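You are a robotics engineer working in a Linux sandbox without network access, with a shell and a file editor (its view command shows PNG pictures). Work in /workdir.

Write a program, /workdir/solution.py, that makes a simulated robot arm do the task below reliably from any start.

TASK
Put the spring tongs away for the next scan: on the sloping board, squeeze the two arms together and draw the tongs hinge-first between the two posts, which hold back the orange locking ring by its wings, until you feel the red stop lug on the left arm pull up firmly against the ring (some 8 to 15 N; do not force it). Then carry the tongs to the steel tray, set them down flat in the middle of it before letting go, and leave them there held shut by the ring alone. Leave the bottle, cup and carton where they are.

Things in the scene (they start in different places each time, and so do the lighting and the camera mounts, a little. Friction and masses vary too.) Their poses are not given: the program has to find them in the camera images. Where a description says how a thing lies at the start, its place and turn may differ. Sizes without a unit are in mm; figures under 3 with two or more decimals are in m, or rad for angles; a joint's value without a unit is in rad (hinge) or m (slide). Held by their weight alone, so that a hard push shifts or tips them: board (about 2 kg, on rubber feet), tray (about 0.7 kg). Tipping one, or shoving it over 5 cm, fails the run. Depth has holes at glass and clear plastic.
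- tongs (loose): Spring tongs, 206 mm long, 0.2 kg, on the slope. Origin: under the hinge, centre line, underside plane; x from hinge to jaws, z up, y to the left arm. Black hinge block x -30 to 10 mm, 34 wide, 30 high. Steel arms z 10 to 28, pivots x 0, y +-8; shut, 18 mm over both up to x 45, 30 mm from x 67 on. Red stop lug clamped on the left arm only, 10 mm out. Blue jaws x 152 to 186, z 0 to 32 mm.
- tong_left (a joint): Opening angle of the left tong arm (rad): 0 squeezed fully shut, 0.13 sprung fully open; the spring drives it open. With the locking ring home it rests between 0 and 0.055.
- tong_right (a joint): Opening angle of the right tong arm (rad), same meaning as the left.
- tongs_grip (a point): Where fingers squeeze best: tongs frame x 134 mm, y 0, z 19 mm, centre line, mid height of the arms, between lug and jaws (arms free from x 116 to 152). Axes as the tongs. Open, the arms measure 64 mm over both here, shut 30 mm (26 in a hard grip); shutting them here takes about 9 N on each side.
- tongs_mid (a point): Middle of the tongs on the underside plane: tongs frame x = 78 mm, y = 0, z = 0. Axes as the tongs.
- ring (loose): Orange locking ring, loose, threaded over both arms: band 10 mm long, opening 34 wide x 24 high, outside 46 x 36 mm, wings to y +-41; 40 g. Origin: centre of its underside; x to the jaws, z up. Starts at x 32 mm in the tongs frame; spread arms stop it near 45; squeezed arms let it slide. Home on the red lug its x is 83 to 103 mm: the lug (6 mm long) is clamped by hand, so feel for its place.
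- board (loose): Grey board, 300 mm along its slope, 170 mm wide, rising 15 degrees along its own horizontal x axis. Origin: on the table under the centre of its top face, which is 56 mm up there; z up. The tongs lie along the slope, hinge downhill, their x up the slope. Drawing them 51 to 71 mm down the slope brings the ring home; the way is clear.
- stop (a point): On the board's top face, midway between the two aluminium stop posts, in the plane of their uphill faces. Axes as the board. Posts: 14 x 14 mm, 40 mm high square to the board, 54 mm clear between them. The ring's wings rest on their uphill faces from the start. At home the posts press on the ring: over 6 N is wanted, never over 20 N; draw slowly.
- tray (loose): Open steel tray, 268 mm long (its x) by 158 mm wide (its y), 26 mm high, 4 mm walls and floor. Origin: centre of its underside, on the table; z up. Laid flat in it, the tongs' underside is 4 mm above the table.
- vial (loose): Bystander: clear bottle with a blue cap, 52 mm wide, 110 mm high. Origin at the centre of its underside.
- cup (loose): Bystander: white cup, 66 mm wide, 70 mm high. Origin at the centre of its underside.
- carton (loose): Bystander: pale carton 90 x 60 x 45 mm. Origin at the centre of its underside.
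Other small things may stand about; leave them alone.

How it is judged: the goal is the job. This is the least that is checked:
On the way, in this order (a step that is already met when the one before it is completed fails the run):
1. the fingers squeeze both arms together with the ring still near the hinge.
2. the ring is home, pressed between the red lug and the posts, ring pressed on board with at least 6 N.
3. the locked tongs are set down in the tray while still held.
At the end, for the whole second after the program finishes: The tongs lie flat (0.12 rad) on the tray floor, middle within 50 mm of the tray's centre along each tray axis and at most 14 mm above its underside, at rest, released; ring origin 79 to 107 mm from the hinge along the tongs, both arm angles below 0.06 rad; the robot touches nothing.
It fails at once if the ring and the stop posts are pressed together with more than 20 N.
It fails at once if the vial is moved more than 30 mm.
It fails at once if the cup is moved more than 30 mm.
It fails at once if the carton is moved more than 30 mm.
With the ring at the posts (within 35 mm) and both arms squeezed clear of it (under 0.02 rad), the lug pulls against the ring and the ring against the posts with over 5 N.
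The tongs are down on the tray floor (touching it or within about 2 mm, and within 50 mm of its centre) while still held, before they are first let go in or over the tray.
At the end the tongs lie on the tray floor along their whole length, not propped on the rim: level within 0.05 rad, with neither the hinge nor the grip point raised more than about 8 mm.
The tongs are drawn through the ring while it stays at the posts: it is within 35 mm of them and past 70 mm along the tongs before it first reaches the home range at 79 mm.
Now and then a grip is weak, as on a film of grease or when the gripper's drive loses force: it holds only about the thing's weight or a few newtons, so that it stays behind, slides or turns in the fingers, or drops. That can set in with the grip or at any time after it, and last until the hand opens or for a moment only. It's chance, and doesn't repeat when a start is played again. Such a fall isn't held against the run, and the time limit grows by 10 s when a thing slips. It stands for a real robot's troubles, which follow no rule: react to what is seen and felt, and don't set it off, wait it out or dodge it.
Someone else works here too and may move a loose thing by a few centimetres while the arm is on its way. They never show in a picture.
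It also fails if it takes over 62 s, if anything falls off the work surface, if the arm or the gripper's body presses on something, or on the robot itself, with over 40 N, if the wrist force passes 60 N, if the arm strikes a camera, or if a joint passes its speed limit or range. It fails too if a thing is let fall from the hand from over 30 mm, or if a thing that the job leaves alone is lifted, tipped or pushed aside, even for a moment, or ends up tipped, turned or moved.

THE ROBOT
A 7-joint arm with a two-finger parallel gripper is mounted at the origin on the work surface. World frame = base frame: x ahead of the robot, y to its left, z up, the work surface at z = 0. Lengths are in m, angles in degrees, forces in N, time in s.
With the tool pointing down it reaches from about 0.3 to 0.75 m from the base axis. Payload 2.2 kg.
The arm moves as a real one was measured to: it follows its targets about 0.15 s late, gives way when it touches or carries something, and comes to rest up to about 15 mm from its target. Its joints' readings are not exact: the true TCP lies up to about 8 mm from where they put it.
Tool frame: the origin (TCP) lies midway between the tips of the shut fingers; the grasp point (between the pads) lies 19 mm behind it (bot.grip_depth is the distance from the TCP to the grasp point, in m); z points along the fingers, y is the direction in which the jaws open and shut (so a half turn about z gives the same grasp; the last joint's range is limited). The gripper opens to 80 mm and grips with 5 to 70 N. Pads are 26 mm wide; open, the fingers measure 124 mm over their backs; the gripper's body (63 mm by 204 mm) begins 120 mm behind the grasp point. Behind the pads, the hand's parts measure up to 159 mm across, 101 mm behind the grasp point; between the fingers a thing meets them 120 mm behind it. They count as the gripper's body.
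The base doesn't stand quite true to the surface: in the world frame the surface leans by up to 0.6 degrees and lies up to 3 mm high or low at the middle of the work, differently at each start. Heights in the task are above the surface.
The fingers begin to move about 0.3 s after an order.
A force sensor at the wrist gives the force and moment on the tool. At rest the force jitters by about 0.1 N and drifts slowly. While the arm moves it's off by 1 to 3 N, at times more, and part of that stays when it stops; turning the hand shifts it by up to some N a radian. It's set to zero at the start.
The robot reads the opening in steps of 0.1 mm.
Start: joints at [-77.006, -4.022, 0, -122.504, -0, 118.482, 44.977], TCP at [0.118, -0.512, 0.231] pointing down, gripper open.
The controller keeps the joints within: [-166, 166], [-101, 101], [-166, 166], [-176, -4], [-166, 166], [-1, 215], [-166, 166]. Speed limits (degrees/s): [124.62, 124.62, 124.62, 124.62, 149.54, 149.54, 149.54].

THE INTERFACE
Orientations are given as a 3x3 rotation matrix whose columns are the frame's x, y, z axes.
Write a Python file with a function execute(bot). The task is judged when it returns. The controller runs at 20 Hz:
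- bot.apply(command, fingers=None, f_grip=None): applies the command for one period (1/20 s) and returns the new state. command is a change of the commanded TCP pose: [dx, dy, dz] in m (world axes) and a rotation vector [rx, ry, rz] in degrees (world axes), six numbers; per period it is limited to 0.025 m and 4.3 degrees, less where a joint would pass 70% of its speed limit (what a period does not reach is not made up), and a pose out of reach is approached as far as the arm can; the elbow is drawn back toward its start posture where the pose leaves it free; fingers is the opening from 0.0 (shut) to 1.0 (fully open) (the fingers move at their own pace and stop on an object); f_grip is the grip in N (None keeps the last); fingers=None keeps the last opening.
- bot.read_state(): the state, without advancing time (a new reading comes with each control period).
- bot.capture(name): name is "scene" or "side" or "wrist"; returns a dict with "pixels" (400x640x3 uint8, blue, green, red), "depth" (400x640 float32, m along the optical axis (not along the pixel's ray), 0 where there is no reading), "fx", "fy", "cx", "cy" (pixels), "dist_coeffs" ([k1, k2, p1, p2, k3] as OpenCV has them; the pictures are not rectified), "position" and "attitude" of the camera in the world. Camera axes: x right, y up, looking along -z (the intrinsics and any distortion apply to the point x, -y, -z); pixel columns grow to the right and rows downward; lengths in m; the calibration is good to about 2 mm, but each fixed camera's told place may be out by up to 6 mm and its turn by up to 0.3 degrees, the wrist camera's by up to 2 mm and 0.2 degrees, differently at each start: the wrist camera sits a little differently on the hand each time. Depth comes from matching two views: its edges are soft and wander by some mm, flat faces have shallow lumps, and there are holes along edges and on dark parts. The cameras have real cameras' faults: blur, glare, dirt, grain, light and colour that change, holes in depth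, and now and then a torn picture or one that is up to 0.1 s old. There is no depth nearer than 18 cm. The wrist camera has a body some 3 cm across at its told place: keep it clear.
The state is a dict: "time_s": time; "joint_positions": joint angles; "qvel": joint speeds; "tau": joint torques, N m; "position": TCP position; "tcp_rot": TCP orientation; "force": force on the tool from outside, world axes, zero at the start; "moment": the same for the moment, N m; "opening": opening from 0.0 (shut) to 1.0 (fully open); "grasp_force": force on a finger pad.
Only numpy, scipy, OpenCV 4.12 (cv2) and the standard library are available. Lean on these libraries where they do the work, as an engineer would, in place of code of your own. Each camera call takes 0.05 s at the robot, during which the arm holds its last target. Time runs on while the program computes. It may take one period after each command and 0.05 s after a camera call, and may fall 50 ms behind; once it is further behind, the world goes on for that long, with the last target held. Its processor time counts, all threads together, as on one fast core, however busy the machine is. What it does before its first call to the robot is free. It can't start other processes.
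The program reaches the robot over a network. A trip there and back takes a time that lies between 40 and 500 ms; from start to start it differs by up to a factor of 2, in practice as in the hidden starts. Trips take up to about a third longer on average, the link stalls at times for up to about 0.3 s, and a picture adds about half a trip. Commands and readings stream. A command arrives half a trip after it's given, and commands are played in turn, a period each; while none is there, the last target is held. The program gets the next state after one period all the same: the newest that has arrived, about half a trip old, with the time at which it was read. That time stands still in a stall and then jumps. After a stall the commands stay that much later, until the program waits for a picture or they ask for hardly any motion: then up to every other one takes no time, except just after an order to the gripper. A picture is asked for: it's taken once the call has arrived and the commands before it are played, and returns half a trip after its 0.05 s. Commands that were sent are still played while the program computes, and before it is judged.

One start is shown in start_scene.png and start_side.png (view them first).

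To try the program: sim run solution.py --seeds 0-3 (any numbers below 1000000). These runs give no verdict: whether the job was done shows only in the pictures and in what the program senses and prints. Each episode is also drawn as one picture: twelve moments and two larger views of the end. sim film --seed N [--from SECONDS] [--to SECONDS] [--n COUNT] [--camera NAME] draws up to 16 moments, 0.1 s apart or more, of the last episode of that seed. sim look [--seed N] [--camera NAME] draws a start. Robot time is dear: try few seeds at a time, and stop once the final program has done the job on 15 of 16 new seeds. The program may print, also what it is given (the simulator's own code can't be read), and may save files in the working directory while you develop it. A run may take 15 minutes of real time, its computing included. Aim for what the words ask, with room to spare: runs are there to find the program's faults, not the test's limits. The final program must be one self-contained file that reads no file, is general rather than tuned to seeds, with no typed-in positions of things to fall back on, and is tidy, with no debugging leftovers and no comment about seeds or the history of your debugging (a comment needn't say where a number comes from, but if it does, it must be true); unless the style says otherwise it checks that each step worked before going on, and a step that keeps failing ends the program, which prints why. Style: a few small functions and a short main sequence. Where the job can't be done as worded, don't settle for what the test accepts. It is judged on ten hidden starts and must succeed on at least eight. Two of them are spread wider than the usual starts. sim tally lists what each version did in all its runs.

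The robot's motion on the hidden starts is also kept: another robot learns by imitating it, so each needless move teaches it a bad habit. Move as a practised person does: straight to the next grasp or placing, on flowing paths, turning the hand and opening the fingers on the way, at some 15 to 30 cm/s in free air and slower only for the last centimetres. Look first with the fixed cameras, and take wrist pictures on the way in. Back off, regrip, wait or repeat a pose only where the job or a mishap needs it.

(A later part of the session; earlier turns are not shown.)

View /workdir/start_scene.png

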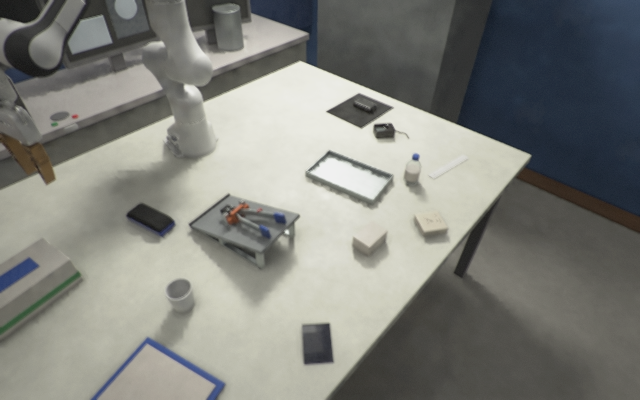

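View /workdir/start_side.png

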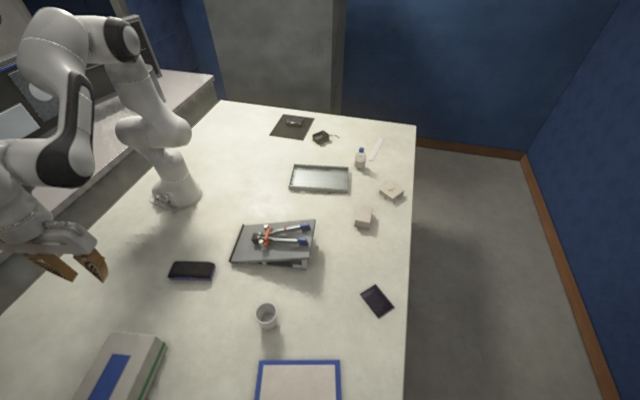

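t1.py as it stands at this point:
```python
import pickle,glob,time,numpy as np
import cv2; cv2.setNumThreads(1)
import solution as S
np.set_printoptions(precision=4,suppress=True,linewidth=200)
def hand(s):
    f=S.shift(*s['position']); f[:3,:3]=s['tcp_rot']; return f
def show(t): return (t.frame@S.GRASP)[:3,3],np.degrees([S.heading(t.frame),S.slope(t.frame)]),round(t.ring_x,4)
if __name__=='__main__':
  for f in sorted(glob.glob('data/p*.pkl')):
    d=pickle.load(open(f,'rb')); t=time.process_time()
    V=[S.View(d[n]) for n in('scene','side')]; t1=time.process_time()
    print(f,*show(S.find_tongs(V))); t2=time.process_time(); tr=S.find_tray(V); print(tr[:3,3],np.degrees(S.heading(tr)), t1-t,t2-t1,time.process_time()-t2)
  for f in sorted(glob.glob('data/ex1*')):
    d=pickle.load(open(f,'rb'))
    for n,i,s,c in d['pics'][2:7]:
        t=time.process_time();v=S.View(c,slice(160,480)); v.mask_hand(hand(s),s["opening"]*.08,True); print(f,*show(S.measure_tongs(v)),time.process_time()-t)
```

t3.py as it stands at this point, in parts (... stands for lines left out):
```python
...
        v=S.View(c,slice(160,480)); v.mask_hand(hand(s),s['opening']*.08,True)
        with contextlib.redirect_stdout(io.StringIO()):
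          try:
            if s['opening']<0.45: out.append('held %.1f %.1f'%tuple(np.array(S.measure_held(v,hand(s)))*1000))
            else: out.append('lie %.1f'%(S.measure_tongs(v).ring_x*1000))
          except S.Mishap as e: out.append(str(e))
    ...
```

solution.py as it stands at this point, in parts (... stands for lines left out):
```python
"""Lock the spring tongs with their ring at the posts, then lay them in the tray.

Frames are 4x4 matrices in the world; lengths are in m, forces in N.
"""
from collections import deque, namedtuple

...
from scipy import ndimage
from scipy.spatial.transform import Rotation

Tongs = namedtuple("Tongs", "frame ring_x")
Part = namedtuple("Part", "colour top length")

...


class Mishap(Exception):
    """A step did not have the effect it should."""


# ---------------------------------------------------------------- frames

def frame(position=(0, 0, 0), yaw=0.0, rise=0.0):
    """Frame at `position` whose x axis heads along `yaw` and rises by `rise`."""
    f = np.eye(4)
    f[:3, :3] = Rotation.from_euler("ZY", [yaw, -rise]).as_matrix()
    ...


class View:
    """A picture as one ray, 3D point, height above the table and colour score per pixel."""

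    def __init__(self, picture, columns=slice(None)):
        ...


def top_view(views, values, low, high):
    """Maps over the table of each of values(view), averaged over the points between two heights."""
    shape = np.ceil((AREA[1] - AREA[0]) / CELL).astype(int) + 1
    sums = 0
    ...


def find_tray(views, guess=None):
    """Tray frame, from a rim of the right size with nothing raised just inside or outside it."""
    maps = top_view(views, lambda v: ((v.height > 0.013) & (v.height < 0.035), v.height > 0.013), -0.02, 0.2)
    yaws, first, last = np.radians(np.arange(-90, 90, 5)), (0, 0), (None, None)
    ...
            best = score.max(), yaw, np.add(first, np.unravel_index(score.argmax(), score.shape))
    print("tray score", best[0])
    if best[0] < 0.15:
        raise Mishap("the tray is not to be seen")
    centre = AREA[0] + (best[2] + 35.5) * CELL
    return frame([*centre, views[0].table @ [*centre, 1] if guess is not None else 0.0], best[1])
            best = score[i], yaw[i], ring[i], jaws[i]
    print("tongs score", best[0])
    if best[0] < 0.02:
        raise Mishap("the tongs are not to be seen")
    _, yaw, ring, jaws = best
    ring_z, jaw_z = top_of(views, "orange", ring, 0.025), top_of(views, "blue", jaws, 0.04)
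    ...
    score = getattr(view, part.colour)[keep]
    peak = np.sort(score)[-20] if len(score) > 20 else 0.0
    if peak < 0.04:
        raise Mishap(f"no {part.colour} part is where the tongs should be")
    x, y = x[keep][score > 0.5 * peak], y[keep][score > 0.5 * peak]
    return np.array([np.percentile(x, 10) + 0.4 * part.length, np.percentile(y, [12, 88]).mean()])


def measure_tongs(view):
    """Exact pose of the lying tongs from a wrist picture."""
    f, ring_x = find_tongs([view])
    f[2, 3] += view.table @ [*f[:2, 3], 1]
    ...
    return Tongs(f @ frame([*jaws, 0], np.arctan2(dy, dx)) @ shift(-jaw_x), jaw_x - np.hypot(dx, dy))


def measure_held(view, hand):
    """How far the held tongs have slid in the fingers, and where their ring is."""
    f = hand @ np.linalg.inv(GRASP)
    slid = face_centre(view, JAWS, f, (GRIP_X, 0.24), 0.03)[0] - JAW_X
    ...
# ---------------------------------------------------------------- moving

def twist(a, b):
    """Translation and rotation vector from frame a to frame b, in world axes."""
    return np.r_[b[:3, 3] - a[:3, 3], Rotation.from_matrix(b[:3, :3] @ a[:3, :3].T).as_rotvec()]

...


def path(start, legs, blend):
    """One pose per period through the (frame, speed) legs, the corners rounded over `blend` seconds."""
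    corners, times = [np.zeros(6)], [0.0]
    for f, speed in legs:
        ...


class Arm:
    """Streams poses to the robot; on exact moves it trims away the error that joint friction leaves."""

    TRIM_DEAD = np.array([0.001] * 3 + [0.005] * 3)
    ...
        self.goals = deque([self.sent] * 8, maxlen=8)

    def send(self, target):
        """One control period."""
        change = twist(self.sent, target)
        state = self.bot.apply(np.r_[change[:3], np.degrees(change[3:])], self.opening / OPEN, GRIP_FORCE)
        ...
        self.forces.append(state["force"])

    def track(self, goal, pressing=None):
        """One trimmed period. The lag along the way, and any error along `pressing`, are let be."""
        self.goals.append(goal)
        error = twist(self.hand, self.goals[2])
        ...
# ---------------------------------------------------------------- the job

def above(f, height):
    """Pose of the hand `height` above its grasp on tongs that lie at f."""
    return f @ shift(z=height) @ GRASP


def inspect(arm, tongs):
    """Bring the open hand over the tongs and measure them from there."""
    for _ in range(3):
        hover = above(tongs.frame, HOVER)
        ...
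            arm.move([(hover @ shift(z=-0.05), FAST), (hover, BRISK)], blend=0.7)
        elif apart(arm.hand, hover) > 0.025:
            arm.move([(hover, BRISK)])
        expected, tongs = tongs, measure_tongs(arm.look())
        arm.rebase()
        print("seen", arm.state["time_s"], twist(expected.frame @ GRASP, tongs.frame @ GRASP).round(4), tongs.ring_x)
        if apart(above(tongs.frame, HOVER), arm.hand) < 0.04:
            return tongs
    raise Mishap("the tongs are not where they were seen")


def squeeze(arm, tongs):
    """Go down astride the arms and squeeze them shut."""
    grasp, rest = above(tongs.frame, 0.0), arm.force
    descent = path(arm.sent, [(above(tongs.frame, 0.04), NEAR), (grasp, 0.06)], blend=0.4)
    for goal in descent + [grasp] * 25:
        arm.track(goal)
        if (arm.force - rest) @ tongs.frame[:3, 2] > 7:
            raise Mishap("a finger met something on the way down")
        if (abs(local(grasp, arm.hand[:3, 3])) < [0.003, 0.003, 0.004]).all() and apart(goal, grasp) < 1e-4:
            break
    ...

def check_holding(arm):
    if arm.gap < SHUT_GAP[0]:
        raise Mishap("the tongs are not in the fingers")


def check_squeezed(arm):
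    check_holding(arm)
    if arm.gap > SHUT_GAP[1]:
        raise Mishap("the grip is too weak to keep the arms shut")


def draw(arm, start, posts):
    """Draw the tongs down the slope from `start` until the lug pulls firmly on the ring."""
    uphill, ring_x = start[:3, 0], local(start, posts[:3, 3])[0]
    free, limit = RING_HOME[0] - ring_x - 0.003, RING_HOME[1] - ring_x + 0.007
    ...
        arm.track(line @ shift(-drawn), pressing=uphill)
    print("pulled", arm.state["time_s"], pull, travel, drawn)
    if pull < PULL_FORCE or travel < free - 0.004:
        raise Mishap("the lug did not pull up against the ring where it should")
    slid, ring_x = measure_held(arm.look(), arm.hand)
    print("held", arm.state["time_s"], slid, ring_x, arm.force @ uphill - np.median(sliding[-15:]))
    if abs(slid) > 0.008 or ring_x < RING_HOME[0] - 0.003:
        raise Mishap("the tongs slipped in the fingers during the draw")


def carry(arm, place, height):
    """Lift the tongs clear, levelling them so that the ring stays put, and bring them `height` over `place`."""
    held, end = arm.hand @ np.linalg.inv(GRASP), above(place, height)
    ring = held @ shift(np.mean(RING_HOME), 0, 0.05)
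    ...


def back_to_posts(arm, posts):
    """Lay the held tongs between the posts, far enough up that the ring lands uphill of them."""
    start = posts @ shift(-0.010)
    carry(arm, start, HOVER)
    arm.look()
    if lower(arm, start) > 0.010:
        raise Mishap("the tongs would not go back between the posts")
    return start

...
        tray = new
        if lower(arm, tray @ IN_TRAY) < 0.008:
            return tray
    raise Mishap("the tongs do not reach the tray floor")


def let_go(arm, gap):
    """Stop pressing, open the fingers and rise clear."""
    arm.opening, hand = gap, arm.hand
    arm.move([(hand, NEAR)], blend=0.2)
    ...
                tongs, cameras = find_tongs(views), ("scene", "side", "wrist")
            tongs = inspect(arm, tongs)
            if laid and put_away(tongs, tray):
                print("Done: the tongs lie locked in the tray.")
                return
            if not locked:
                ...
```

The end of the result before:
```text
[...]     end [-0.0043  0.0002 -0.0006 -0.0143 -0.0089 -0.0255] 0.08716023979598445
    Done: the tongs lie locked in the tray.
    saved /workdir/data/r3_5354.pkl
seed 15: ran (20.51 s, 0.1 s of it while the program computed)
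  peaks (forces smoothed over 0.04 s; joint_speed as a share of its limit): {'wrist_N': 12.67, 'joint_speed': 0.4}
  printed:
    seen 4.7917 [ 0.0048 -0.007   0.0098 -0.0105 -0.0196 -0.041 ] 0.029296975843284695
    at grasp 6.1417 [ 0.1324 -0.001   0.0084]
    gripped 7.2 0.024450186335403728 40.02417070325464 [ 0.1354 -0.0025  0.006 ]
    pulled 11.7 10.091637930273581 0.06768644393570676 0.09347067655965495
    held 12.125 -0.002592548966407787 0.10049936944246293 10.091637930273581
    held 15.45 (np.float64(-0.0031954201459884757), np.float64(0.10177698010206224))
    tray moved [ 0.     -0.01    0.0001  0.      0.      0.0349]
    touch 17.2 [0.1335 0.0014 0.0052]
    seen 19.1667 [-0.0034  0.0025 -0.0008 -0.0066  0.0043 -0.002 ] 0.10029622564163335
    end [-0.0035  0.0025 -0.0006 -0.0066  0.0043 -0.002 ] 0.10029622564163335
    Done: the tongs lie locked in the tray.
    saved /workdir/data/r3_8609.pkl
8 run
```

```bash
cd /workdir; cat > torn.py <<'E'
import pickle,glob,cv2,numpy as np
res=[]
for f in sorted(glob.glob('data/r*')+glob.glob('data/ex*')):
    d=pickle.load(open(f,'rb'))
    for k,p in enumerate(d['pics']):
        g=cv2.blur(p[3]['pixels'].astype(np.float32).mean(-1),(5,1)); e=np.abs(np.diff(g,axis=0)); e=(e-0*e).mean(1)
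        r=e[2:-2]/((e[:-4]+e[4:]+e[1:-3]+e[3:-1])/4+0.05)
        res.append((r.max(),r.argmax()+2,f,k,p[0],p[3]['pixels'],p[3]['depth']))
res.sort(key=lambda x:-x[0]); print(len(res))
for r in res[:10]: print(r[:5])
cv2.imwrite('a.png',np.vstack([np.hstack([r[5],cv2.applyColorMap(np.uint8(r[6]*800%255),cv2.COLORMAP_TURBO)]) for r in res[:4]]))
E
python3 torn.py
```

View /workdir/a.png

```text
114
(np.float32(3.58328), np.int64(364), 'data/r3_2955.pkl', 4, 'wrist')
(np.float32(2.9128046), np.int64(364), 'data/r3_2955.pkl', 5, 'wrist')
(np.float32(2.6740181), np.int64(363), 'data/r3_5731.pkl', 5, 'wrist')
(np.float32(2.6458094), np.int64(302), 'data/r3_0511.pkl', 4, 'wrist')
(np.float32(2.6021147), np.int64(374), 'data/r2_8601.pkl', 2, 'wrist')
(np.float32(2.5562353), np.int64(364), 'data/r1_9126.pkl', 4, 'wrist')
(np.float32(2.542576), np.int64(363), 'data/r3_5731.pkl', 4, 'wrist')
(np.float32(2.49873), np.int64(302), 'data/r1_9126.pkl', 3, 'wrist')
(np.float32(2.474117), np.int64(355), 'data/r2_5852.pkl', 4, 'wrist')
(np.float32(2.4582887), np.int64(361), 'data/r3_0626.pkl', 5, 'wrist')
```

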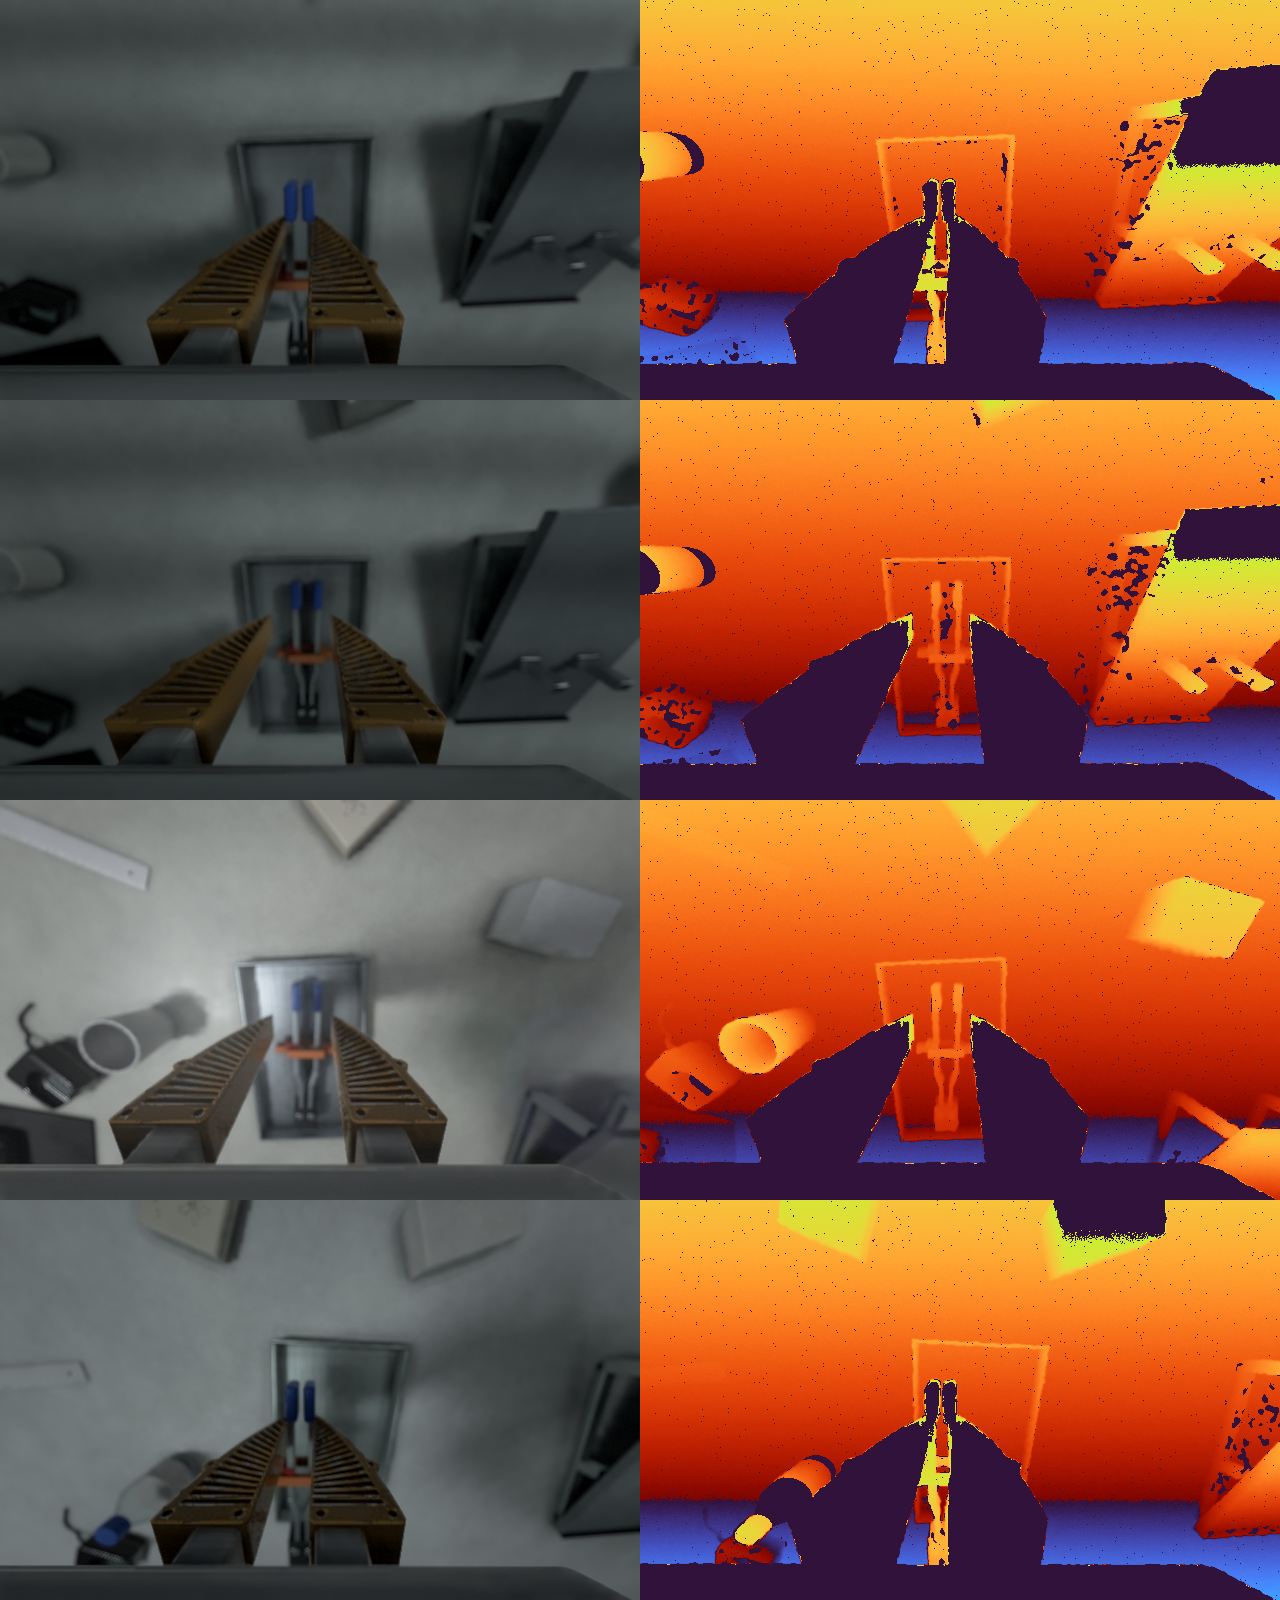

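```bash
cd /workdir; cp solution.py old_r3.py; cat > solution.py <<'E'
"""Lock the spring tongs with their ring at the posts, then lay them in the tray.

Frames are 4x4 matrices in the world; lengths are in m, angles in rad, forces in N.
"""
from collections import deque, namedtuple
from types import SimpleNamespace

import cv2
import numpy as np
from scipy import ndimage
from scipy.spatial.transform import Rotation

Tongs = namedtuple("Tongs", "frame ring_x")  # frame: under the hinge, x to the jaws, z up
Part = namedtuple("Part", "colour top inset")  # inset: from its blurred hinge-side edge to its middle

HINGE_X, MID_X, GRIP_X, JAW_X, ARM_Z = -0.030, 0.078, 0.133, 0.169, 0.019
JAWS, RING = Part("blue", 0.032, 0.0145), Part("orange", 0.036, 0.007)
RING_HOME = (0.083, 0.103)
TRAY_SIZE, TRAY_FLOOR = (0.268, 0.158), 0.004

DT = 0.05
FAST, BRISK, NEAR, SLOW, TURN_RATE = 0.26, 0.17, 0.09, 0.022, 0.9
TIP_CLEARANCE, HOVER, CARRY_HEIGHT = 0.006, 0.06, 0.145
OPEN, HALF_OPEN, SHUT_GAP = 0.08, 0.06, (0.017, 0.032)
GRIP_FORCE, PULL_FORCE = 40.0, 10.0
ATTEMPTS = 5

AREA, CELL = np.array([[0.1, -0.65], [1.0, 0.65]]), 0.005  # the table within reach, mapped in cells


class Mishap(Exception):
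    """A step did not have the effect it should."""


# ---------------------------------------------------------------- frames

def frame(position=(0, 0, 0), yaw=0.0, rise=0.0, roll=0.0):
    """Frame at `position` whose x axis heads along `yaw` and rises by `rise`."""
    f = np.eye(4)
    f[:3, :3] = Rotation.from_euler("ZYX", [yaw, -rise, roll]).as_matrix()
    f[:3, 3] = position
    return f


def shift(x=0.0, y=0.0, z=0.0):
    return frame((x, y, z))


def heading(f):
    return np.arctan2(f[1, 0], f[0, 0])


def local(f, points):
    return (points - f[:3, 3]) @ f[:3, :3]


def apart(a, b):
    return np.linalg.norm(a[:3, 3] - b[:3, 3])


def twist(a, b):
    """Translation and rotation vector from frame a to frame b, in world axes."""
    return np.r_[b[:3, 3] - a[:3, 3], Rotation.from_matrix(b[:3, :3] @ a[:3, :3].T).as_rotvec()]


def moved(f, step):
    g = shift(*(f[:3, 3] + step[:3]))
    g[:3, :3] = Rotation.from_rotvec(step[3:]).as_matrix() @ f[:3, :3]
    return g


GRASP = frame((GRIP_X, 0, TIP_CLEARANCE), roll=np.pi)  # the hand, in the tongs frame
IN_TRAY = shift(-MID_X, 0, TRAY_FLOOR)  # the tongs, in the tray frame


def above(f, height):
    """Pose of the hand `height` above its grasp on tongs that lie at f."""
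    return f @ shift(z=height) @ GRASP


# ---------------------------------------------------------------- seeing

def fit_plane(points, tolerances):
    """(a, b, c) of z = a x + b y + c, closing in from z = 0, and the share of the points on it."""
    basis, plane = np.c_[points[:, :2], np.ones(len(points))], np.zeros(3)
    for tolerance in tolerances:
        near = abs(points[:, 2] - basis @ plane) < tolerance
        plane = np.linalg.lstsq(basis[near], points[near, 2], rcond=None)[0]
    return plane, near.sum() / max(len(points), 1)


class View:
    """A picture as one ray, 3D point, height above the table and colour score per pixel."""

    def __init__(self, picture, columns):
        lens = np.array([[picture["fx"], 0, picture["cx"]], [0, picture["fy"], picture["cy"]], [0, 0, 1]])
        undo = -np.array(picture["dist_coeffs"], float)  # first-order inverse of the lens distortion
        xy, _ = cv2.initUndistortRectifyMap(np.eye(3), undo, None, lens, picture["depth"].shape[::-1], cv2.CV_32FC2)
        self.eye, self.depth = np.float32(picture["position"]), picture["depth"][:, columns].ravel()
        self.rays = cv2.transform(xy[:, columns], np.array(picture["attitude"]) * [1, -1, -1]).reshape(-1, 3)
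        self.points = self.eye + self.rays * self.depth[:, None]
        x, y, z = self.points.T
        self.clear = np.ones(len(z), bool)
        self.usable = (self.depth > 0) & (x > AREA[0, 0]) & (x < AREA[1, 0]) & (y > AREA[0, 1]) & (y < AREA[1, 1])
        self.table, _ = fit_plane(self.points[::23][self.usable[::23]], (0.03, 0.012, 0.006, 0.004))
        self.height = z - self.points[:, :2] @ np.float32(self.table[:2]) - self.table[2]
        colour = np.float32(cv2.GaussianBlur(picture["pixels"][:, columns], (0, 0), 0.8)).reshape(-1, 3)
        white = np.median(colour[self.usable & (self.height < 0.1)][::23], axis=0) + 1
        blue, green, red = colour.T / white[:, None]
        light = blue + green + red + 0.6
        self.orange = (red - np.maximum(blue, (blue + green) / 2)) / light
        self.blue = (blue - np.maximum(red, (red + green) / 2)) / light

    def rays_in(self, f):
        return np.float32(local(f, self.eye)), self.rays @ np.float32(f[:3, :3])

    def mask_fingers(self, hand, gap, on_wrist):
        eye, rays = self.rays_in(hand)
        if on_wrist:  # the fingers are too near to have depth, so follow each ray past their two flanks
            for flank in (-0.015, 0.015):
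                reach = (flank - eye[0]) / np.minimum(rays[:, 0], -1e-6)
                beside, z = abs(eye[1] + reach * rays[:, 1]) - np.float32(gap / 2), eye[2] + reach * rays[:, 2]
                self.clear &= (z > 0.003) | (beside < -0.002) | (beside > 0.008 - 0.25 * z)
        else:
            x, y, z = (eye + rays * self.depth[:, None]).T
            self.clear &= (abs(x) > 0.035) | (abs(y) > 0.085) | (z > 0.015)
        self.usable &= self.clear


def top_view(views, values, low, high):
    """Maps over the table of each of values(view), averaged over the points between two heights."""
    shape, sums = np.ceil((AREA[1] - AREA[0]) / CELL).astype(int) + 1, 0
    for view in views:
        keep = view.usable & (view.height > low) & (view.height < high)
        cell = np.ravel_multi_index(((view.points[keep, :2] - AREA[0]) / CELL).astype(int).T, shape)
        sums = sums + np.float32([np.bincount(cell, v[keep], shape.prod()) for v in (keep, *values(view))])
    count, *totals = (cv2.GaussianBlur(s.reshape(shape), (0, 0), 1.0) for s in sums)
    return [total / (count + 0.1) for total in totals]


def sample(grid, xy):
    cells = np.float32((xy - AREA[0]) / CELL - 0.5)
    return cv2.remap(grid, cells[None, :, 1], cells[None, :, 0], cv2.INTER_LINEAR)[0]


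def peaks(grid, count):
    cells = np.argwhere((grid == ndimage.maximum_filter(grid, 9)) & (grid > 0))
    return AREA[0] + (cells[np.argsort(-grid[tuple(cells.T)])[:count]] + 0.5) * CELL


def find_tray(views, guess=None):
    """Tray frame, from a rim of the right size with nothing raised just inside or outside it."""
    maps = top_view(views, lambda v: ((v.height > 0.013) & (v.height < 0.035), v.height > 0.013), -0.02, 0.08)
    yaws, first, last = np.radians(np.arange(-90, 90, 5)), (0, 0), (None, None)
    if guess is not None:
        cell = ((guess[:2, 3] - AREA[0]) / CELL).astype(int)
        yaws, first, last = heading(guess) + np.radians(np.arange(-24, 25, 2)), np.maximum(cell - 52, 0), cell + 53
    maps = cv2.merge(maps)[first[0]:last[0], first[1]:last[1]]
    (x, y), best = np.mgrid[-35:36, -35:36] * CELL, (0.0,)
    for yaw in yaws:
        along, across = x * np.cos(yaw) + y * np.sin(yaw), y * np.cos(yaw) - x * np.sin(yaw)
        outside = np.maximum(abs(along) - TRAY_SIZE[0] / 2, abs(across) - TRAY_SIZE[1] / 2) + 0.002
        wall, flat = np.exp(-(outside / 0.005) ** 2), abs(abs(outside) - 0.018) < 0.005
        score = cv2.matchTemplate(maps, np.float32(cv2.merge([wall / wall.sum(), flat / -flat.sum()])), cv2.TM_CCORR)
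        if score.max() > best[0]:
            best = score.max(), yaw, np.add(first, np.unravel_index(score.argmax(), score.shape))
    if best[0] < 0.13:
        raise Mishap("the tray is not to be seen")
    centre = AREA[0] + (best[2] + 35.5) * CELL
    return frame([*centre, 0.0 if guess is None else views[0].table @ [*centre, 1]], best[1])


def underside(views, part, xy, radius):
    """Height above the table of the tongs' underside, from the top of the part near xy."""
    found = []
    for view in views:
        near = view.usable & (view.height > 0.012) & (view.height < 0.17)
        near[near] = np.linalg.norm(view.points[near, :2] - xy, axis=1) < radius
        found.append([view.height[near], getattr(view, part.colour)[near]])
    z, score = np.hstack(found)
    return np.percentile(z[score > 0.5 * score.max()], 75) - part.top


def find_tongs(views):
    """Rough pose, from a bar of orange with two blue jaws square to it."""
    orange, blue = np.clip(top_view(views, lambda v: (v.orange, v.blue), 0.015, 0.16), 0, None)
    blue, best = cv2.GaussianBlur(blue, (0, 0), 0.8), (0.0,)
    yaw, reach, side = (a.ravel() for a in np.meshgrid(
        np.radians(np.arange(0, 360, 4)), np.arange(0.06, 0.156, 0.005), np.arange(-0.016, 0.017, 0.004)))
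    ahead, left = np.c_[np.cos(yaw), np.sin(yaw)], np.c_[-np.sin(yaw), np.cos(yaw)]
    spread = np.interp(reach, [0.10, 0.125], [0.014, 0.030])[:, None] * left
    for peak in peaks(cv2.GaussianBlur(orange, (0, 0), 2.5), 6):
        ring = peak + side[:, None] * left
        jaws = ring + reach[:, None] * ahead
        bar = np.mean([sample(orange, ring + y * left) ** 0.5 for y in np.linspace(-0.034, 0.034, 7)], axis=0)
        score = bar * (sample(blue, jaws + spread) * sample(blue, jaws - spread)) ** 0.25
        i = score.argmax()
        if score[i] > best[0]:
            best = score[i], yaw[i], reach[i], ring[i], jaws[i]
    if best[0] < 0.025:
        raise Mishap("the tongs are not to be seen")
    _, yaw, reach, ring, jaws = best
    ring_z, jaw_z = underside(views, RING, ring, 0.025), underside(views, JAWS, jaws, 0.04)
    f = frame([*jaws, jaw_z + JAWS.top], yaw, np.arctan2(jaw_z - ring_z, reach))
    return Tongs(f @ shift(-JAW_X, 0, -JAWS.top), JAW_X - np.hypot(jaw_z - ring_z, reach))


def face_centre(view, part, f, x_range, half_width):
    """Centre, in frame f, of a part's top face; x goes by the edge away from the wrist camera."""
    eye, rays = view.rays_in(f)
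    x, y = eye[:2, None] + rays.T[:2] * (part.top - eye[2]) / np.minimum(rays[:, 2], -1e-6)
    keep = view.clear & (x > x_range[0]) & (x < x_range[1]) & (abs(y) < half_width)
    keep[keep] = (view.depth[keep] == 0) | (abs(local(f, view.points[keep])[:, 2] - part.top) < 0.005)
    score = getattr(view, part.colour)[keep]
    peak = np.sort(score)[-20] if len(score) > 20 else 0.0
    if peak < 0.04:
        raise Mishap(f"no {part.colour} part is where the tongs should be")
    x, y = x[keep][score > 0.5 * peak], y[keep][score > 0.5 * peak]
    return np.array([np.percentile(x, 10) + part.inset, np.percentile(y, [12, 88]).mean()])


def measure_tongs(view):
    """Exact pose of the lying tongs from a wrist picture."""
    f, ring_x = find_tongs([view])
    f[2, 3] += view.table @ [*f[:2, 3], 1]
    around = local(f, view.points[view.usable])
    around = around[(abs(around[:, 0] - MID_X) < 0.11) & (abs(around[:, 1]) < 0.065)]
    (a, b, c), share = fit_plane(around, (0.012, 0.006, 0.003, 0.002))
    if share > 0.4:  # they lie flat on this plane
        f = f @ frame((0, 0, c), rise=np.arctan(a), roll=np.arctan(b))
    jaws = face_centre(view, JAWS, f, (JAW_X - 0.035, JAW_X + 0.035), 0.055)
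    ring = face_centre(view, RING, f, (ring_x - 0.02, ring_x + 0.02), 0.035)
    ring += face_centre(view, RING, f @ shift(*ring), (-0.01, 0.01), 0.025)
    dx, dy = jaws - ring
    jaw_x = JAW_X - (0.002 if dx > 0.11 else 0.0)  # spread jaws stand a little nearer the hinge
    return Tongs(f @ frame([*jaws, 0], np.arctan2(dy, dx)) @ shift(-jaw_x), jaw_x - np.hypot(dx, dy))


def measure_held(view, hand):
    """How far the held tongs have slid in the fingers, and where their ring is."""
    f = hand @ np.linalg.inv(GRASP)
    slid = face_centre(view, JAWS, f, (GRIP_X, 0.24), 0.03)[0] - JAW_X
    return slid, face_centre(view, RING, f, (0.0, GRIP_X), 0.012)[0] - slid


def measure_droop(view, hand):
    """Angle by which the hinge end of the held tongs has turned down in the fingers."""
    pivot = hand @ np.linalg.inv(GRASP) @ shift(GRIP_X, 0, ARM_Z)
    x, y, z = local(pivot, view.points[view.usable & (view.height > 0.012)]).T
    arms = (abs(y) < 0.012) & (abs(np.hypot(x, z) - 0.11) < 0.025) & (x < 0.02)
    return np.median(np.arctan2(-z, -x)[arms]) + 0.07 if arms.sum() > 15 else 0.0


# ---------------------------------------------------------------- moving

def path(start, legs, blend):
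    """One pose per period through the (frame, speed) legs, the corners rounded over `blend` seconds."""
    corners, times = [np.zeros(6)], [0.0]
    for f, speed in legs:
        corners.append(twist(start, f))
        leg = corners[-1] - corners[-2]
        times.append(times[-1] + max(np.linalg.norm(leg[:3]) / speed, np.linalg.norm(leg[3:]) / TURN_RATE, DT))
    clock = np.arange(DT - blend / 2, times[-1] + blend / 2, DT)
    points = np.array([np.interp(clock, times, c) for c in np.transpose(corners)]).T
    window = np.hanning(round(blend / DT) + 1)
    return [moved(start, p) for p in ndimage.convolve1d(points, window / window.sum(), axis=0, mode="nearest")]


class Arm:
    """Streams poses to the robot; on exact moves it trims away the error that joint friction leaves."""

    DEAD_BAND = np.array([0.001] * 3 + [0.005] * 3)
    TRIM_LIMIT = np.array([0.012] * 3 + [0.04] * 3)

    def __init__(self, bot):
        self.bot, self.state = bot, bot.read_state()
        self.forces = deque([self.state["force"]], maxlen=3)
        self.opening, self.fresh = OPEN, True
        self.rebase()

    @property
    def hand(self):
        f = shift(*self.state["position"])
        f[:3, :3] = self.state["tcp_rot"]
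        return f

    @property
    def gap(self):
        return OPEN * self.state["opening"]

    @property
    def force(self):
        return np.mean(self.forces, axis=0)

    def rebase(self):
        """With the hand free and at rest: count moves from where it really is, and forces from now."""
        self.sent, self.trim, self.rest_force = self.hand, np.zeros(6), self.force
        self.goals = deque([self.sent] * 8, maxlen=8)

    def send(self, target):
        """One control period."""
        change = twist(self.sent, target)
        state = self.bot.apply(np.r_[change[:3], np.degrees(change[3:])], self.opening / OPEN, GRIP_FORCE)
        self.sent, self.fresh, self.state = target, state["time_s"] > self.state["time_s"], state
        self.forces.append(state["force"])

    def track(self, goal, pressing=None):
        """One trimmed period. The lag along the way, and any error along `pressing`, are let be."""
        self.goals.append(goal)
        error, speed = twist(self.hand, self.goals[2]), twist(self.goals[0], self.goals[4]) / (4 * DT)
        for part, crawl in ((slice(0, 3), 0.012), (slice(3, 6), 0.02)):
            error[part] -= speed[part] * (speed[part] @ error[part]) / (speed[part] @ speed[part] + crawl ** 2)
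        if pressing is not None:
            error[:3] -= pressing * (pressing @ error[:3])
        error = np.clip(error - np.clip(error, -self.DEAD_BAND, self.DEAD_BAND), -self.TRIM_LIMIT, self.TRIM_LIMIT)
        self.trim = np.clip(self.trim + 1.8 * DT * error * self.fresh, -self.TRIM_LIMIT, self.TRIM_LIMIT)
        self.send(moved(goal, self.trim + 0.4 * error))

    def move(self, legs, blend=0.6):
        for target in path(self.sent, legs, blend):
            self.send(target)

    def wait(self, done, seconds):
        for _ in range(round(seconds / DT)):
            if done():
                break
            self.send(self.sent)

    def settle(self):
        self.wait(lambda: np.abs(self.state["qvel"][:6]).max() < 8.0, 0.5)

    def view(self, camera, columns=slice(None)):
        view = View(self.bot.capture(camera), columns)
        self.state = self.bot.read_state()
        view.mask_fingers(self.hand, self.gap, camera == "wrist")
        return view

    def look(self, measure):
        """measure(view) on a wrist picture of what is under the hand; a bad picture is taken again."""
        self.settle()
        for tries_left in (2, 1, 0):
            try:
                return measure(self.view("wrist", slice(160, 480)))
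            except Mishap:
                if not tries_left:
                    raise


# ---------------------------------------------------------------- steps

def search(arm, job):
    """Rough pose of the tongs, and of the tray if it is not known yet."""
    views = [arm.view(camera) for camera in ("scene", "side")]
    if job.tray is None:
        job.tray = find_tray(views)
    if job.posts is not None:
        views.append(arm.view("wrist"))
    return find_tongs(views).frame


def inspect(arm, expected):
    """Bring the open hand over the tongs and measure them from there."""
    for _ in range(3):
        hover = above(expected, HOVER)
        if apart(arm.hand, hover) > 0.12:
            arm.move([(hover @ shift(z=-0.05), FAST), (hover, BRISK)], blend=0.7)
        elif apart(arm.hand, hover) > 0.03 or abs(twist(arm.hand, hover)[5]) > 0.3:
            arm.move([(hover, BRISK)])
        tongs = arm.look(measure_tongs)
        arm.rebase()
        expected = tongs.frame
        if apart(above(expected, HOVER), arm.hand) < 0.04:
            return tongs
    raise Mishap("the tongs are not where they were seen")


def check_holding(arm, squeezed=False):
    if arm.gap < SHUT_GAP[0]:
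        arm.settle()
        raise Mishap("the tongs are not in the fingers")
    if squeezed and arm.gap > SHUT_GAP[1]:
        raise Mishap("the grip is too weak to keep the arms shut")


def squeeze(arm, tongs):
    """Go down astride the arms and squeeze them shut."""
    grasp = above(tongs.frame, 0.0)
    arm.opening = HALF_OPEN if tongs.ring_x > 0.075 else OPEN
    for goal in path(arm.sent, [(above(tongs.frame, 0.04), NEAR), (grasp, 0.06)], blend=0.4) + [grasp] * 25:
        arm.track(goal)
        if (arm.force - arm.rest_force) @ tongs.frame[:3, 2] > 7:
            let_go(arm, arm.opening)
            raise Mishap("a finger met something on the way down")
        if (abs(local(grasp, arm.hand[:3, 3])) < [0.004, 0.003, 0.005]).all():
            break
    arm.opening = 0.0
    for _ in range(round(1.8 / DT)):
        arm.track(grasp)
        if arm.gap < SHUT_GAP[1] - 0.002 and arm.state["grasp_force"] > 0.6 * GRIP_FORCE:
            break
    check_holding(arm, squeezed=True)


def draw(arm, start, posts):
    """Draw the tongs down the slope from `start` until the lug pulls firmly on the ring."""
    uphill = start[:3, 0]
    earliest, latest = np.subtract(RING_HOME, local(start, posts[:3, 3])[0])
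    line = above(start, local(start, arm.hand[:3, 3])[2] - TIP_CLEARANCE + 0.003)  # just off the board
    sliding, drawn, speed = [arm.rest_force @ uphill], 0.0, 0.0
    for _ in range(round(10 / DT)):
        check_holding(arm, squeezed=True)
        travel = -local(line, arm.hand[:3, 3])[0]
        if 0.005 < travel < earliest - 0.006:
            sliding.append(arm.force @ uphill)
        pull = arm.force @ uphill - np.median(sliding[-15:])
        if pull > PULL_FORCE or travel > latest + 0.007:
            break
        wanted = (0.018 + np.clip(3 * (earliest + 0.005 - drawn), 0, 0.022)) * np.clip(1 - pull / 16, 0, 1)
        speed = min(speed + 0.008, wanted)
        drawn += speed * DT * arm.fresh  # no blind drawing while the link stalls
        arm.track(line @ shift(-drawn), pressing=uphill)
    if pull < PULL_FORCE or travel < earliest - 0.007:
        raise Mishap("the lug did not pull up against the ring where it should")
    slid, ring_x = arm.look(lambda view: measure_held(view, arm.hand))
    if abs(slid) > 0.008 or not is_home(ring_x):
        raise Mishap("the tongs slipped in the fingers during the draw")
    print(f"The ring is home at {ring_x * 1000:.0f} mm, pulled with {pull:.1f} N.")


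def carry(arm, place, height):
    """Lift the tongs clear, levelling them so that the ring stays put, and bring them `height` over `place`."""
    held, end = arm.hand @ np.linalg.inv(GRASP), above(place, height)
    ring = held @ shift(np.mean(RING_HOME), 0, 0.05)
    level = frame(ring[:3, 3], heading(held), -0.02) @ shift(-np.mean(RING_HOME)) @ GRASP
    legs = [(arm.hand, BRISK), (level, NEAR)]
    if np.linalg.norm(twist(level, end)[:2]) > 0.08:
        legs += [(shift(z=max(CARRY_HEIGHT - f[2, 3], 0.01)) @ f, v) for f, v in ((level, BRISK), (end, FAST))]
    for target in path(arm.sent, legs + [(end, BRISK)], blend=0.7):
        arm.send(target)
        check_holding(arm)


def lower(arm, place, droop=0.0):
    """Lower the tongs until something bears them; tells whether that is the surface at `place`."""
    arm.rebase()
    legs, up = [(above(place, 0.045), 0.12), (above(place, 0.010), NEAR)], place[:3, 2]
    if droop > 0.15:  # hinge down first, then swing about it so that they turn flat in the fingers
        length = GRIP_X - HINGE_X
        legs = [(place @ shift(length * (np.cos(a) - 1), 0, length * np.sin(a) + 0.010) @ GRASP, 0.05)
                for a in np.linspace(droop, 0, 5)]
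    for goal in path(arm.sent, legs + [(above(place, -0.02), SLOW)], blend=0.4):
        arm.track(goal, pressing=up)
        check_holding(arm)
        height = local(place, arm.hand[:3, 3])[2] - TIP_CLEARANCE
        firm = (3.5 if height < 0.006 else 7.0) + (10.0 if droop > 0.15 else 0.0)
        if (arm.force - arm.rest_force) @ up > firm:
            break
    return height < 0.010


def back_to_posts(arm, posts):
    """Lay the held tongs between the posts, far enough up that the ring lands uphill of them."""
    start = posts @ shift(-0.010)
    carry(arm, start, HOVER)
    arm.settle()
    if not lower(arm, start):
        raise Mishap("the tongs would not go back between the posts")
    return start


def set_down(arm, job):
    """Carry the tongs to the tray, see where it stands now, and rest them on the middle of its floor."""
    for _ in range(3):
        carry(arm, job.tray @ IN_TRAY, 0.10)
        try:
            job.tray, droop = arm.look(lambda view: (find_tray([view], job.tray), measure_droop(view, arm.hand)))
        except Mishap as mishap:
            print(f"Lowering by feel: {mishap}.")
            droop = 0.0
        if lower(arm, job.tray @ IN_TRAY, droop):
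            return
    raise Mishap("the tongs do not reach the tray floor")


def let_go(arm, gap):
    """Stop pressing, open the fingers and rise clear."""
    arm.opening, hand = gap, arm.hand
    arm.move([(hand, NEAR)], blend=0.2)
    arm.wait(lambda: arm.gap > gap - 0.012, 1.2)
    if hand[2, 3] < CARRY_HEIGHT - 0.02:
        arm.move([(hand @ shift(z=-HOVER - 0.005), BRISK)])


def is_home(ring_x):
    return ring_x > RING_HOME[0] - 0.0025


def is_at_posts(tongs, posts):
    x, y, z = local(posts, (tongs.frame @ shift(tongs.ring_x))[:3, 3])
    return -0.005 < x < 0.03 and np.hypot(y, z) < 0.01 and abs(twist(posts, tongs.frame)[5]) < 0.15


def is_put_away(tongs, tray):
    error = twist(tray @ IN_TRAY @ shift(MID_X), tongs.frame @ shift(MID_X))
    return (abs(error[:5]) < [0.03, 0.03, 0.008, 0.06, 0.06]).all() and is_home(tongs.ring_x)


# ---------------------------------------------------------------- the job

def put_away(arm, job):
    """Do whatever is left of the job."""
    tongs = inspect(arm, search(arm, job))
    if job.laid and is_put_away(tongs, job.tray):
        return
    if not job.locked:
        job.posts = tongs.frame @ shift(tongs.ring_x)  # where the ring rests against them
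    job.laid = False
    squeeze(arm, tongs)
    if not (job.locked and is_home(tongs.ring_x)):
        draw(arm, tongs.frame if is_at_posts(tongs, job.posts) else back_to_posts(arm, job.posts), job.posts)
        job.locked = True
    set_down(arm, job)
    let_go(arm, HALF_OPEN)
    job.laid = True
    if not is_put_away(inspect(arm, job.tray @ IN_TRAY), job.tray):
        raise Mishap("the tongs do not lie flat and locked in the middle of the tray")


def execute(bot):
    arm, job = Arm(bot), SimpleNamespace(tray=None, posts=None, locked=False, laid=False)
    for _ in range(ATTEMPTS):
        try:
            put_away(arm, job)
            print("Done: the tongs lie locked in the tray.")
            return
        except Mishap as mishap:
            print(f"Mishap at {arm.state['time_s']:.1f} s: {mishap}.")
            if arm.opening == 0.0:
                let_go(arm, OPEN)
    print(f"Giving up after {ATTEMPTS} attempts.")
E
cat > devtail.py <<'E'

_execute=execute
PH={'name':None,'n':0,'count':{}}
def _wrap(name):
    fn=globals()[name]
    def w(*a,**k):
        if name in('draw','carry','lower','squeeze'):
            PH['name'],PH['n']=name,0; PH['count'][name]=PH['count'].get(name,0)+1
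        r=fn(*a,**k); t=BOT[0].read_state()['time_s']
        if name=='measure_tongs': print('  %.1f tongs'%t,(r.frame@GRASP)[:3,3],Rotation.from_matrix(r.frame[:3,:3]).as_euler('ZYX',degrees=True).round(1),'ring %.1f'%(r.ring_x*1000))
        elif name=='find_tray': print('  %.1f tray'%t,r[:3,3],'%.0f'%np.degrees(heading(r)))
        elif name=='squeeze': print('  %.1f gripped'%t,local(a[1].frame,a[0].hand[:3,3]))
        elif name=='lower': print('  %.1f lowered'%t,r,local(a[1],a[0].hand[:3,3]))
        elif name in('measure_held','measure_droop'): print('  %.1f'%t,name,np.array(r))
        return r
    globals()[name]=w
for _n in 'measure_tongs find_tray squeeze lower measure_held measure_droop draw carry'.split(): _wrap(_n)
BOT=[None]
class FaultBot(LogBot):
    # FAULT=(phase, step, duration steps or None until opened, f_grip or 'drop')
    on=None
    def apply(s,c,fingers=None,f_grip=None):
        PH['n']+=1
        if FAULT and s.on is None and PH['name']==FAULT[0] and PH['n']>=FAULT[1]: s.on=0; print('  INJECT',s.read_state()['time_s'])
        if s.on is not None and s.on>=0:
            s.on+=1
            if fingers>0 or (FAULT[2] and s.on>FAULT[2]): s.on=-1
            elif FAULT[3]=='drop': fingers=0.6
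            else: f_grip=FAULT[3]
        return LogBot.apply(s,c,fingers,f_grip)
def execute(bot):
    np.set_printoptions(precision=4,suppress=True,linewidth=200)
    b=BOT[0]=FaultBot(bot)
    try: _execute(b)
    finally: b.save(TAG)
E
cat > mk.sh <<'E'
#!/bin/bash
cat solution.py logbot.py devtail.py > dev_$1.py
echo "TAG='$1'; FAULT=${2:-None}" >> dev_$1.py
E
cat > t3.py <<'E'
from t1 import *
import sys
for f in sorted(glob.glob(sys.argv[1])):
    d=pickle.load(open(f,'rb')); W=[p for p in d['pics'] if p[0]=='wrist']; out=[]
    for k,(n,i,s,c) in enumerate(W):
        v=S.View(c,slice(160,480)); v.mask_fingers(hand(s),s['opening']*.08,True)
        try:
            if s['opening']<0.45: out.append('held %.1f %.1f'%tuple(np.array(S.measure_held(v,hand(s)))*1000)+' droop %.3f'%S.measure_droop(v,hand(s)))
            else: out.append('lie %.1f'%(S.measure_tongs(v).ring_x*1000))
        except S.Mishap as e: out.append(str(e))
    print(f,' | '.join(out))
E
python3 t3.py 'data/r[23]_*'
./mk.sh fa "('draw',20,None,5)"; sim run dev_fa.py --seeds 20;./mk.sh fb "('carry',30,None,5)"; sim run dev_fb.py --seeds 21; ./mk.sh fc "('carry',36,8,'drop')"; sim run dev_fc.py --seeds 22
```

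```text
data/r2_4375.pkl lie 31.7 | held -1.7 93.8 droop -0.008 | held -3.3 97.3 droop 0.027 | lie 95.1
data/r2_5852.pkl lie 32.4 | held -1.7 84.7 droop -0.008 | held -2.1 87.1 droop 0.017 | lie 83.9
data/r2_8601.pkl lie 32.8 | held 1.1 91.0 droop -0.006 | held 0.1 95.3 droop 0.017 | lie 94.4
data/r2_9094.pkl lie 32.9 | held -3.5 86.6 droop -0.005 | held -4.1 88.8 droop -0.004 | lie 87.1
data/r2_9145.pkl lie 32.7 | held -0.7 103.9 droop 0.005 | held -1.1 104.8 droop 0.006 | lie 102.6
data/r2_9900.pkl lie 32.7 | held -0.8 89.5 droop 0.014 | held -0.9 92.8 droop 0.028 | lie 89.4
data/r3_0511.pkl lie 32.3 | held -1.7 96.0 droop 0.025 | held -1.1 94.9 droop 0.023 | lie 92.6
data/r3_0626.pkl lie 31.3 | held -2.6 102.4 droop 0.023 | held -3.0 103.6 droop 0.015 | lie 102.8
data/r3_2955.pkl lie 31.9 | held -0.8 90.6 droop 0.033 | held -0.1 89.6 droop 0.024 | lie 87.0
data/r3_4570.pkl lie 31.7 | held -3.5 95.6 droop 0.014 | held -2.8 95.7 droop 0.005 | lie 95.2
data/r3_5354.pkl lie 31.6 | held -2.6 90.2 droop 0.004 | held -2.8 92.4 droop 0.026 | lie 89.3
data/r3_5731.pkl lie 31.6 | held -1.7 100.4 droop 0.047 | held -0.4 98.7 droop 0.033 | lie 98.1
data/r3_7612.pkl lie 31.9 | held -1.6 98.2 droop 0.027 | held -2.0 98.1 droop 0.022 | lie 96.9
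data/r3_8609.pkl lie 31.4 | held -1.7 102.6 droop 0.011 | held -2.3 103.9 droop 0.012 | lie 102.5
seed 20: ran (24.94 s, 0.12 s of it while the program computed)
  peaks (forces smoothed over 0.04 s; joint_speed as a share of its limit): {'wrist_N': 13.65, 'joint_speed': 0.44}; upsets: ['tray was moved 26 mm at 4.8 s']
  printed:
      0.4 tray [0.5275 0.1125 0.    ] 15
      4.0 tongs [ 0.5401 -0.1487  0.0903] [  3.1 -15.   -1.4] ring 30.9
      6.3 gripped [0.1333 0.0001 0.0072]
      INJECT 7.2333
    Mishap at 7.6 s: the grip is too weak to keep the arms shut.
      10.6 tongs [ 0.5148 -0.1539  0.0835] [  4.  -15.   -1.6] ring 60.1
      13.3 gripped [0.132  0.0007 0.006 ]
      16.4 measure_held [0.002  0.0856]
    The ring is home at 86 mm, pulled with 10.2 N.
      19.4 tray [0.5075 0.1175 0.0021] 19
      19.4 measure_droop 0.0158998313327093
      21.5 lowered True [ 0.1352 -0.0009  0.0034]
      23.5 tongs [0.5646 0.1342 0.0123] [17.6 -0.2 -1.2] ring 85.0
    Done: the tongs lie locked in the tray.
    saved /workdir/data/fa_7184.pkl
seed 20 drawn, picture: /workdir/pics/film_25_20.png
1 run
seed 21: ran (42.23 s, 0.08 s of it while the program computed)
  peaks (forces smoothed over 0.04 s; joint_speed as a share of its limit): {'wrist_N': 14.46, 'joint_speed': 0.41}
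  printed:
      0.3 tray [ 0.4675 -0.0475  0.    ] -15
      5.3 tongs [0.6793 0.1045 0.0903] [-11.9 -15.1  -1.6] ring 31.9
      7.6 gripped [ 0.1345 -0.001   0.0087]
      11.9 measure_held [-0.0017  0.0927]
    The ring is home at 93 mm, pulled with 10.1 N.
      INJECT 13.4083
    Mishap at 14.4 s: the tongs are not in the fingers.
      18.4 tongs [ 0.5643 -0.0617  0.0308] [-54.6   1.1  -0.1] ring 89.7
      20.5 gripped [ 0.1336 -0.0054  0.0061]
      22.7 tray [ 0.4725 -0.0575  0.0056] -11
      22.7 measure_droop 0.13015737684473186
      24.1 lowered False [0.1314 0.0016 0.0223]
      25.8 tray [ 0.4725 -0.0575  0.0055] -11
      25.8 measure_droop 0.1294529603604095
      27.2 lowered False [ 0.1333 -0.0003  0.0221]
      28.9 tray [ 0.4725 -0.0575  0.0055] -11
      28.9 measure_droop 0.12491097872433776
      30.3 lowered False [0.1328 0.0011 0.0217]
    Mishap at 30.3 s: the tongs do not reach the tray floor.
      32.8 tongs [ 0.5287 -0.061   0.0145] [-12.7   0.3  -1.2] ring 88.3
      35.2 gripped [0.1321 0.0011 0.0064]
      37.0 tray [ 0.4725 -0.0575  0.0057] -11
      37.0 measure_droop 0.01291340719049059
      39.0 lowered True [0.1317 0.0005 0.0053]
      40.9 tongs [ 0.5255 -0.0696  0.0147] [-11.    0.3  -1.2] ring 88.5
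    Done: the tongs lie locked in the tray.
    saved /workdir/data/fb_8899.pkl
seed 21 drawn, picture: /workdir/pics/film_26_21.png
1 run
seed 22: ran (30.98 s, 0.07 s of it while the program computed)
  peaks (forces smoothed over 0.04 s; joint_speed as a share of its limit): {'wrist_N': 11.72, 'joint_speed': 0.44}
  printed:
      0.5 tray [0.6225 0.2225 0.    ] 10
      4.3 tongs [ 0.6334 -0.1097  0.0867] [  7.6 -14.7  -1.4] ring 32.3
      7.2 gripped [ 0.1355 -0.0029  0.0016]
      11.8 measure_held [-0.0063  0.1029]
    The ring is home at 103 mm, pulled with 10.1 N.
      INJECT 13.5167
    Mishap at 14.9 s: the tongs are not in the fingers.
      19.5 tongs [0.6426 0.161  0.0217] [43.9  4.   0.3] ring 102.6
      23.0 gripped [0.1322 0.0016 0.0047]
      25.6 tray [0.6375 0.2025 0.0008] 14
      25.6 measure_droop 0.12693725758566643
      27.5 lowered True [ 0.132  -0.0034  0.013 ]
      29.6 tongs [0.6939 0.2008 0.0104] [ 8.6 -0.2 -1.2] ring 99.9
    Done: the tongs lie locked in the tray.
    saved /workdir/data/fc_9123.pkl
seed 22 drawn, picture: /workdir/pics/film_27_22.png
1 run
```

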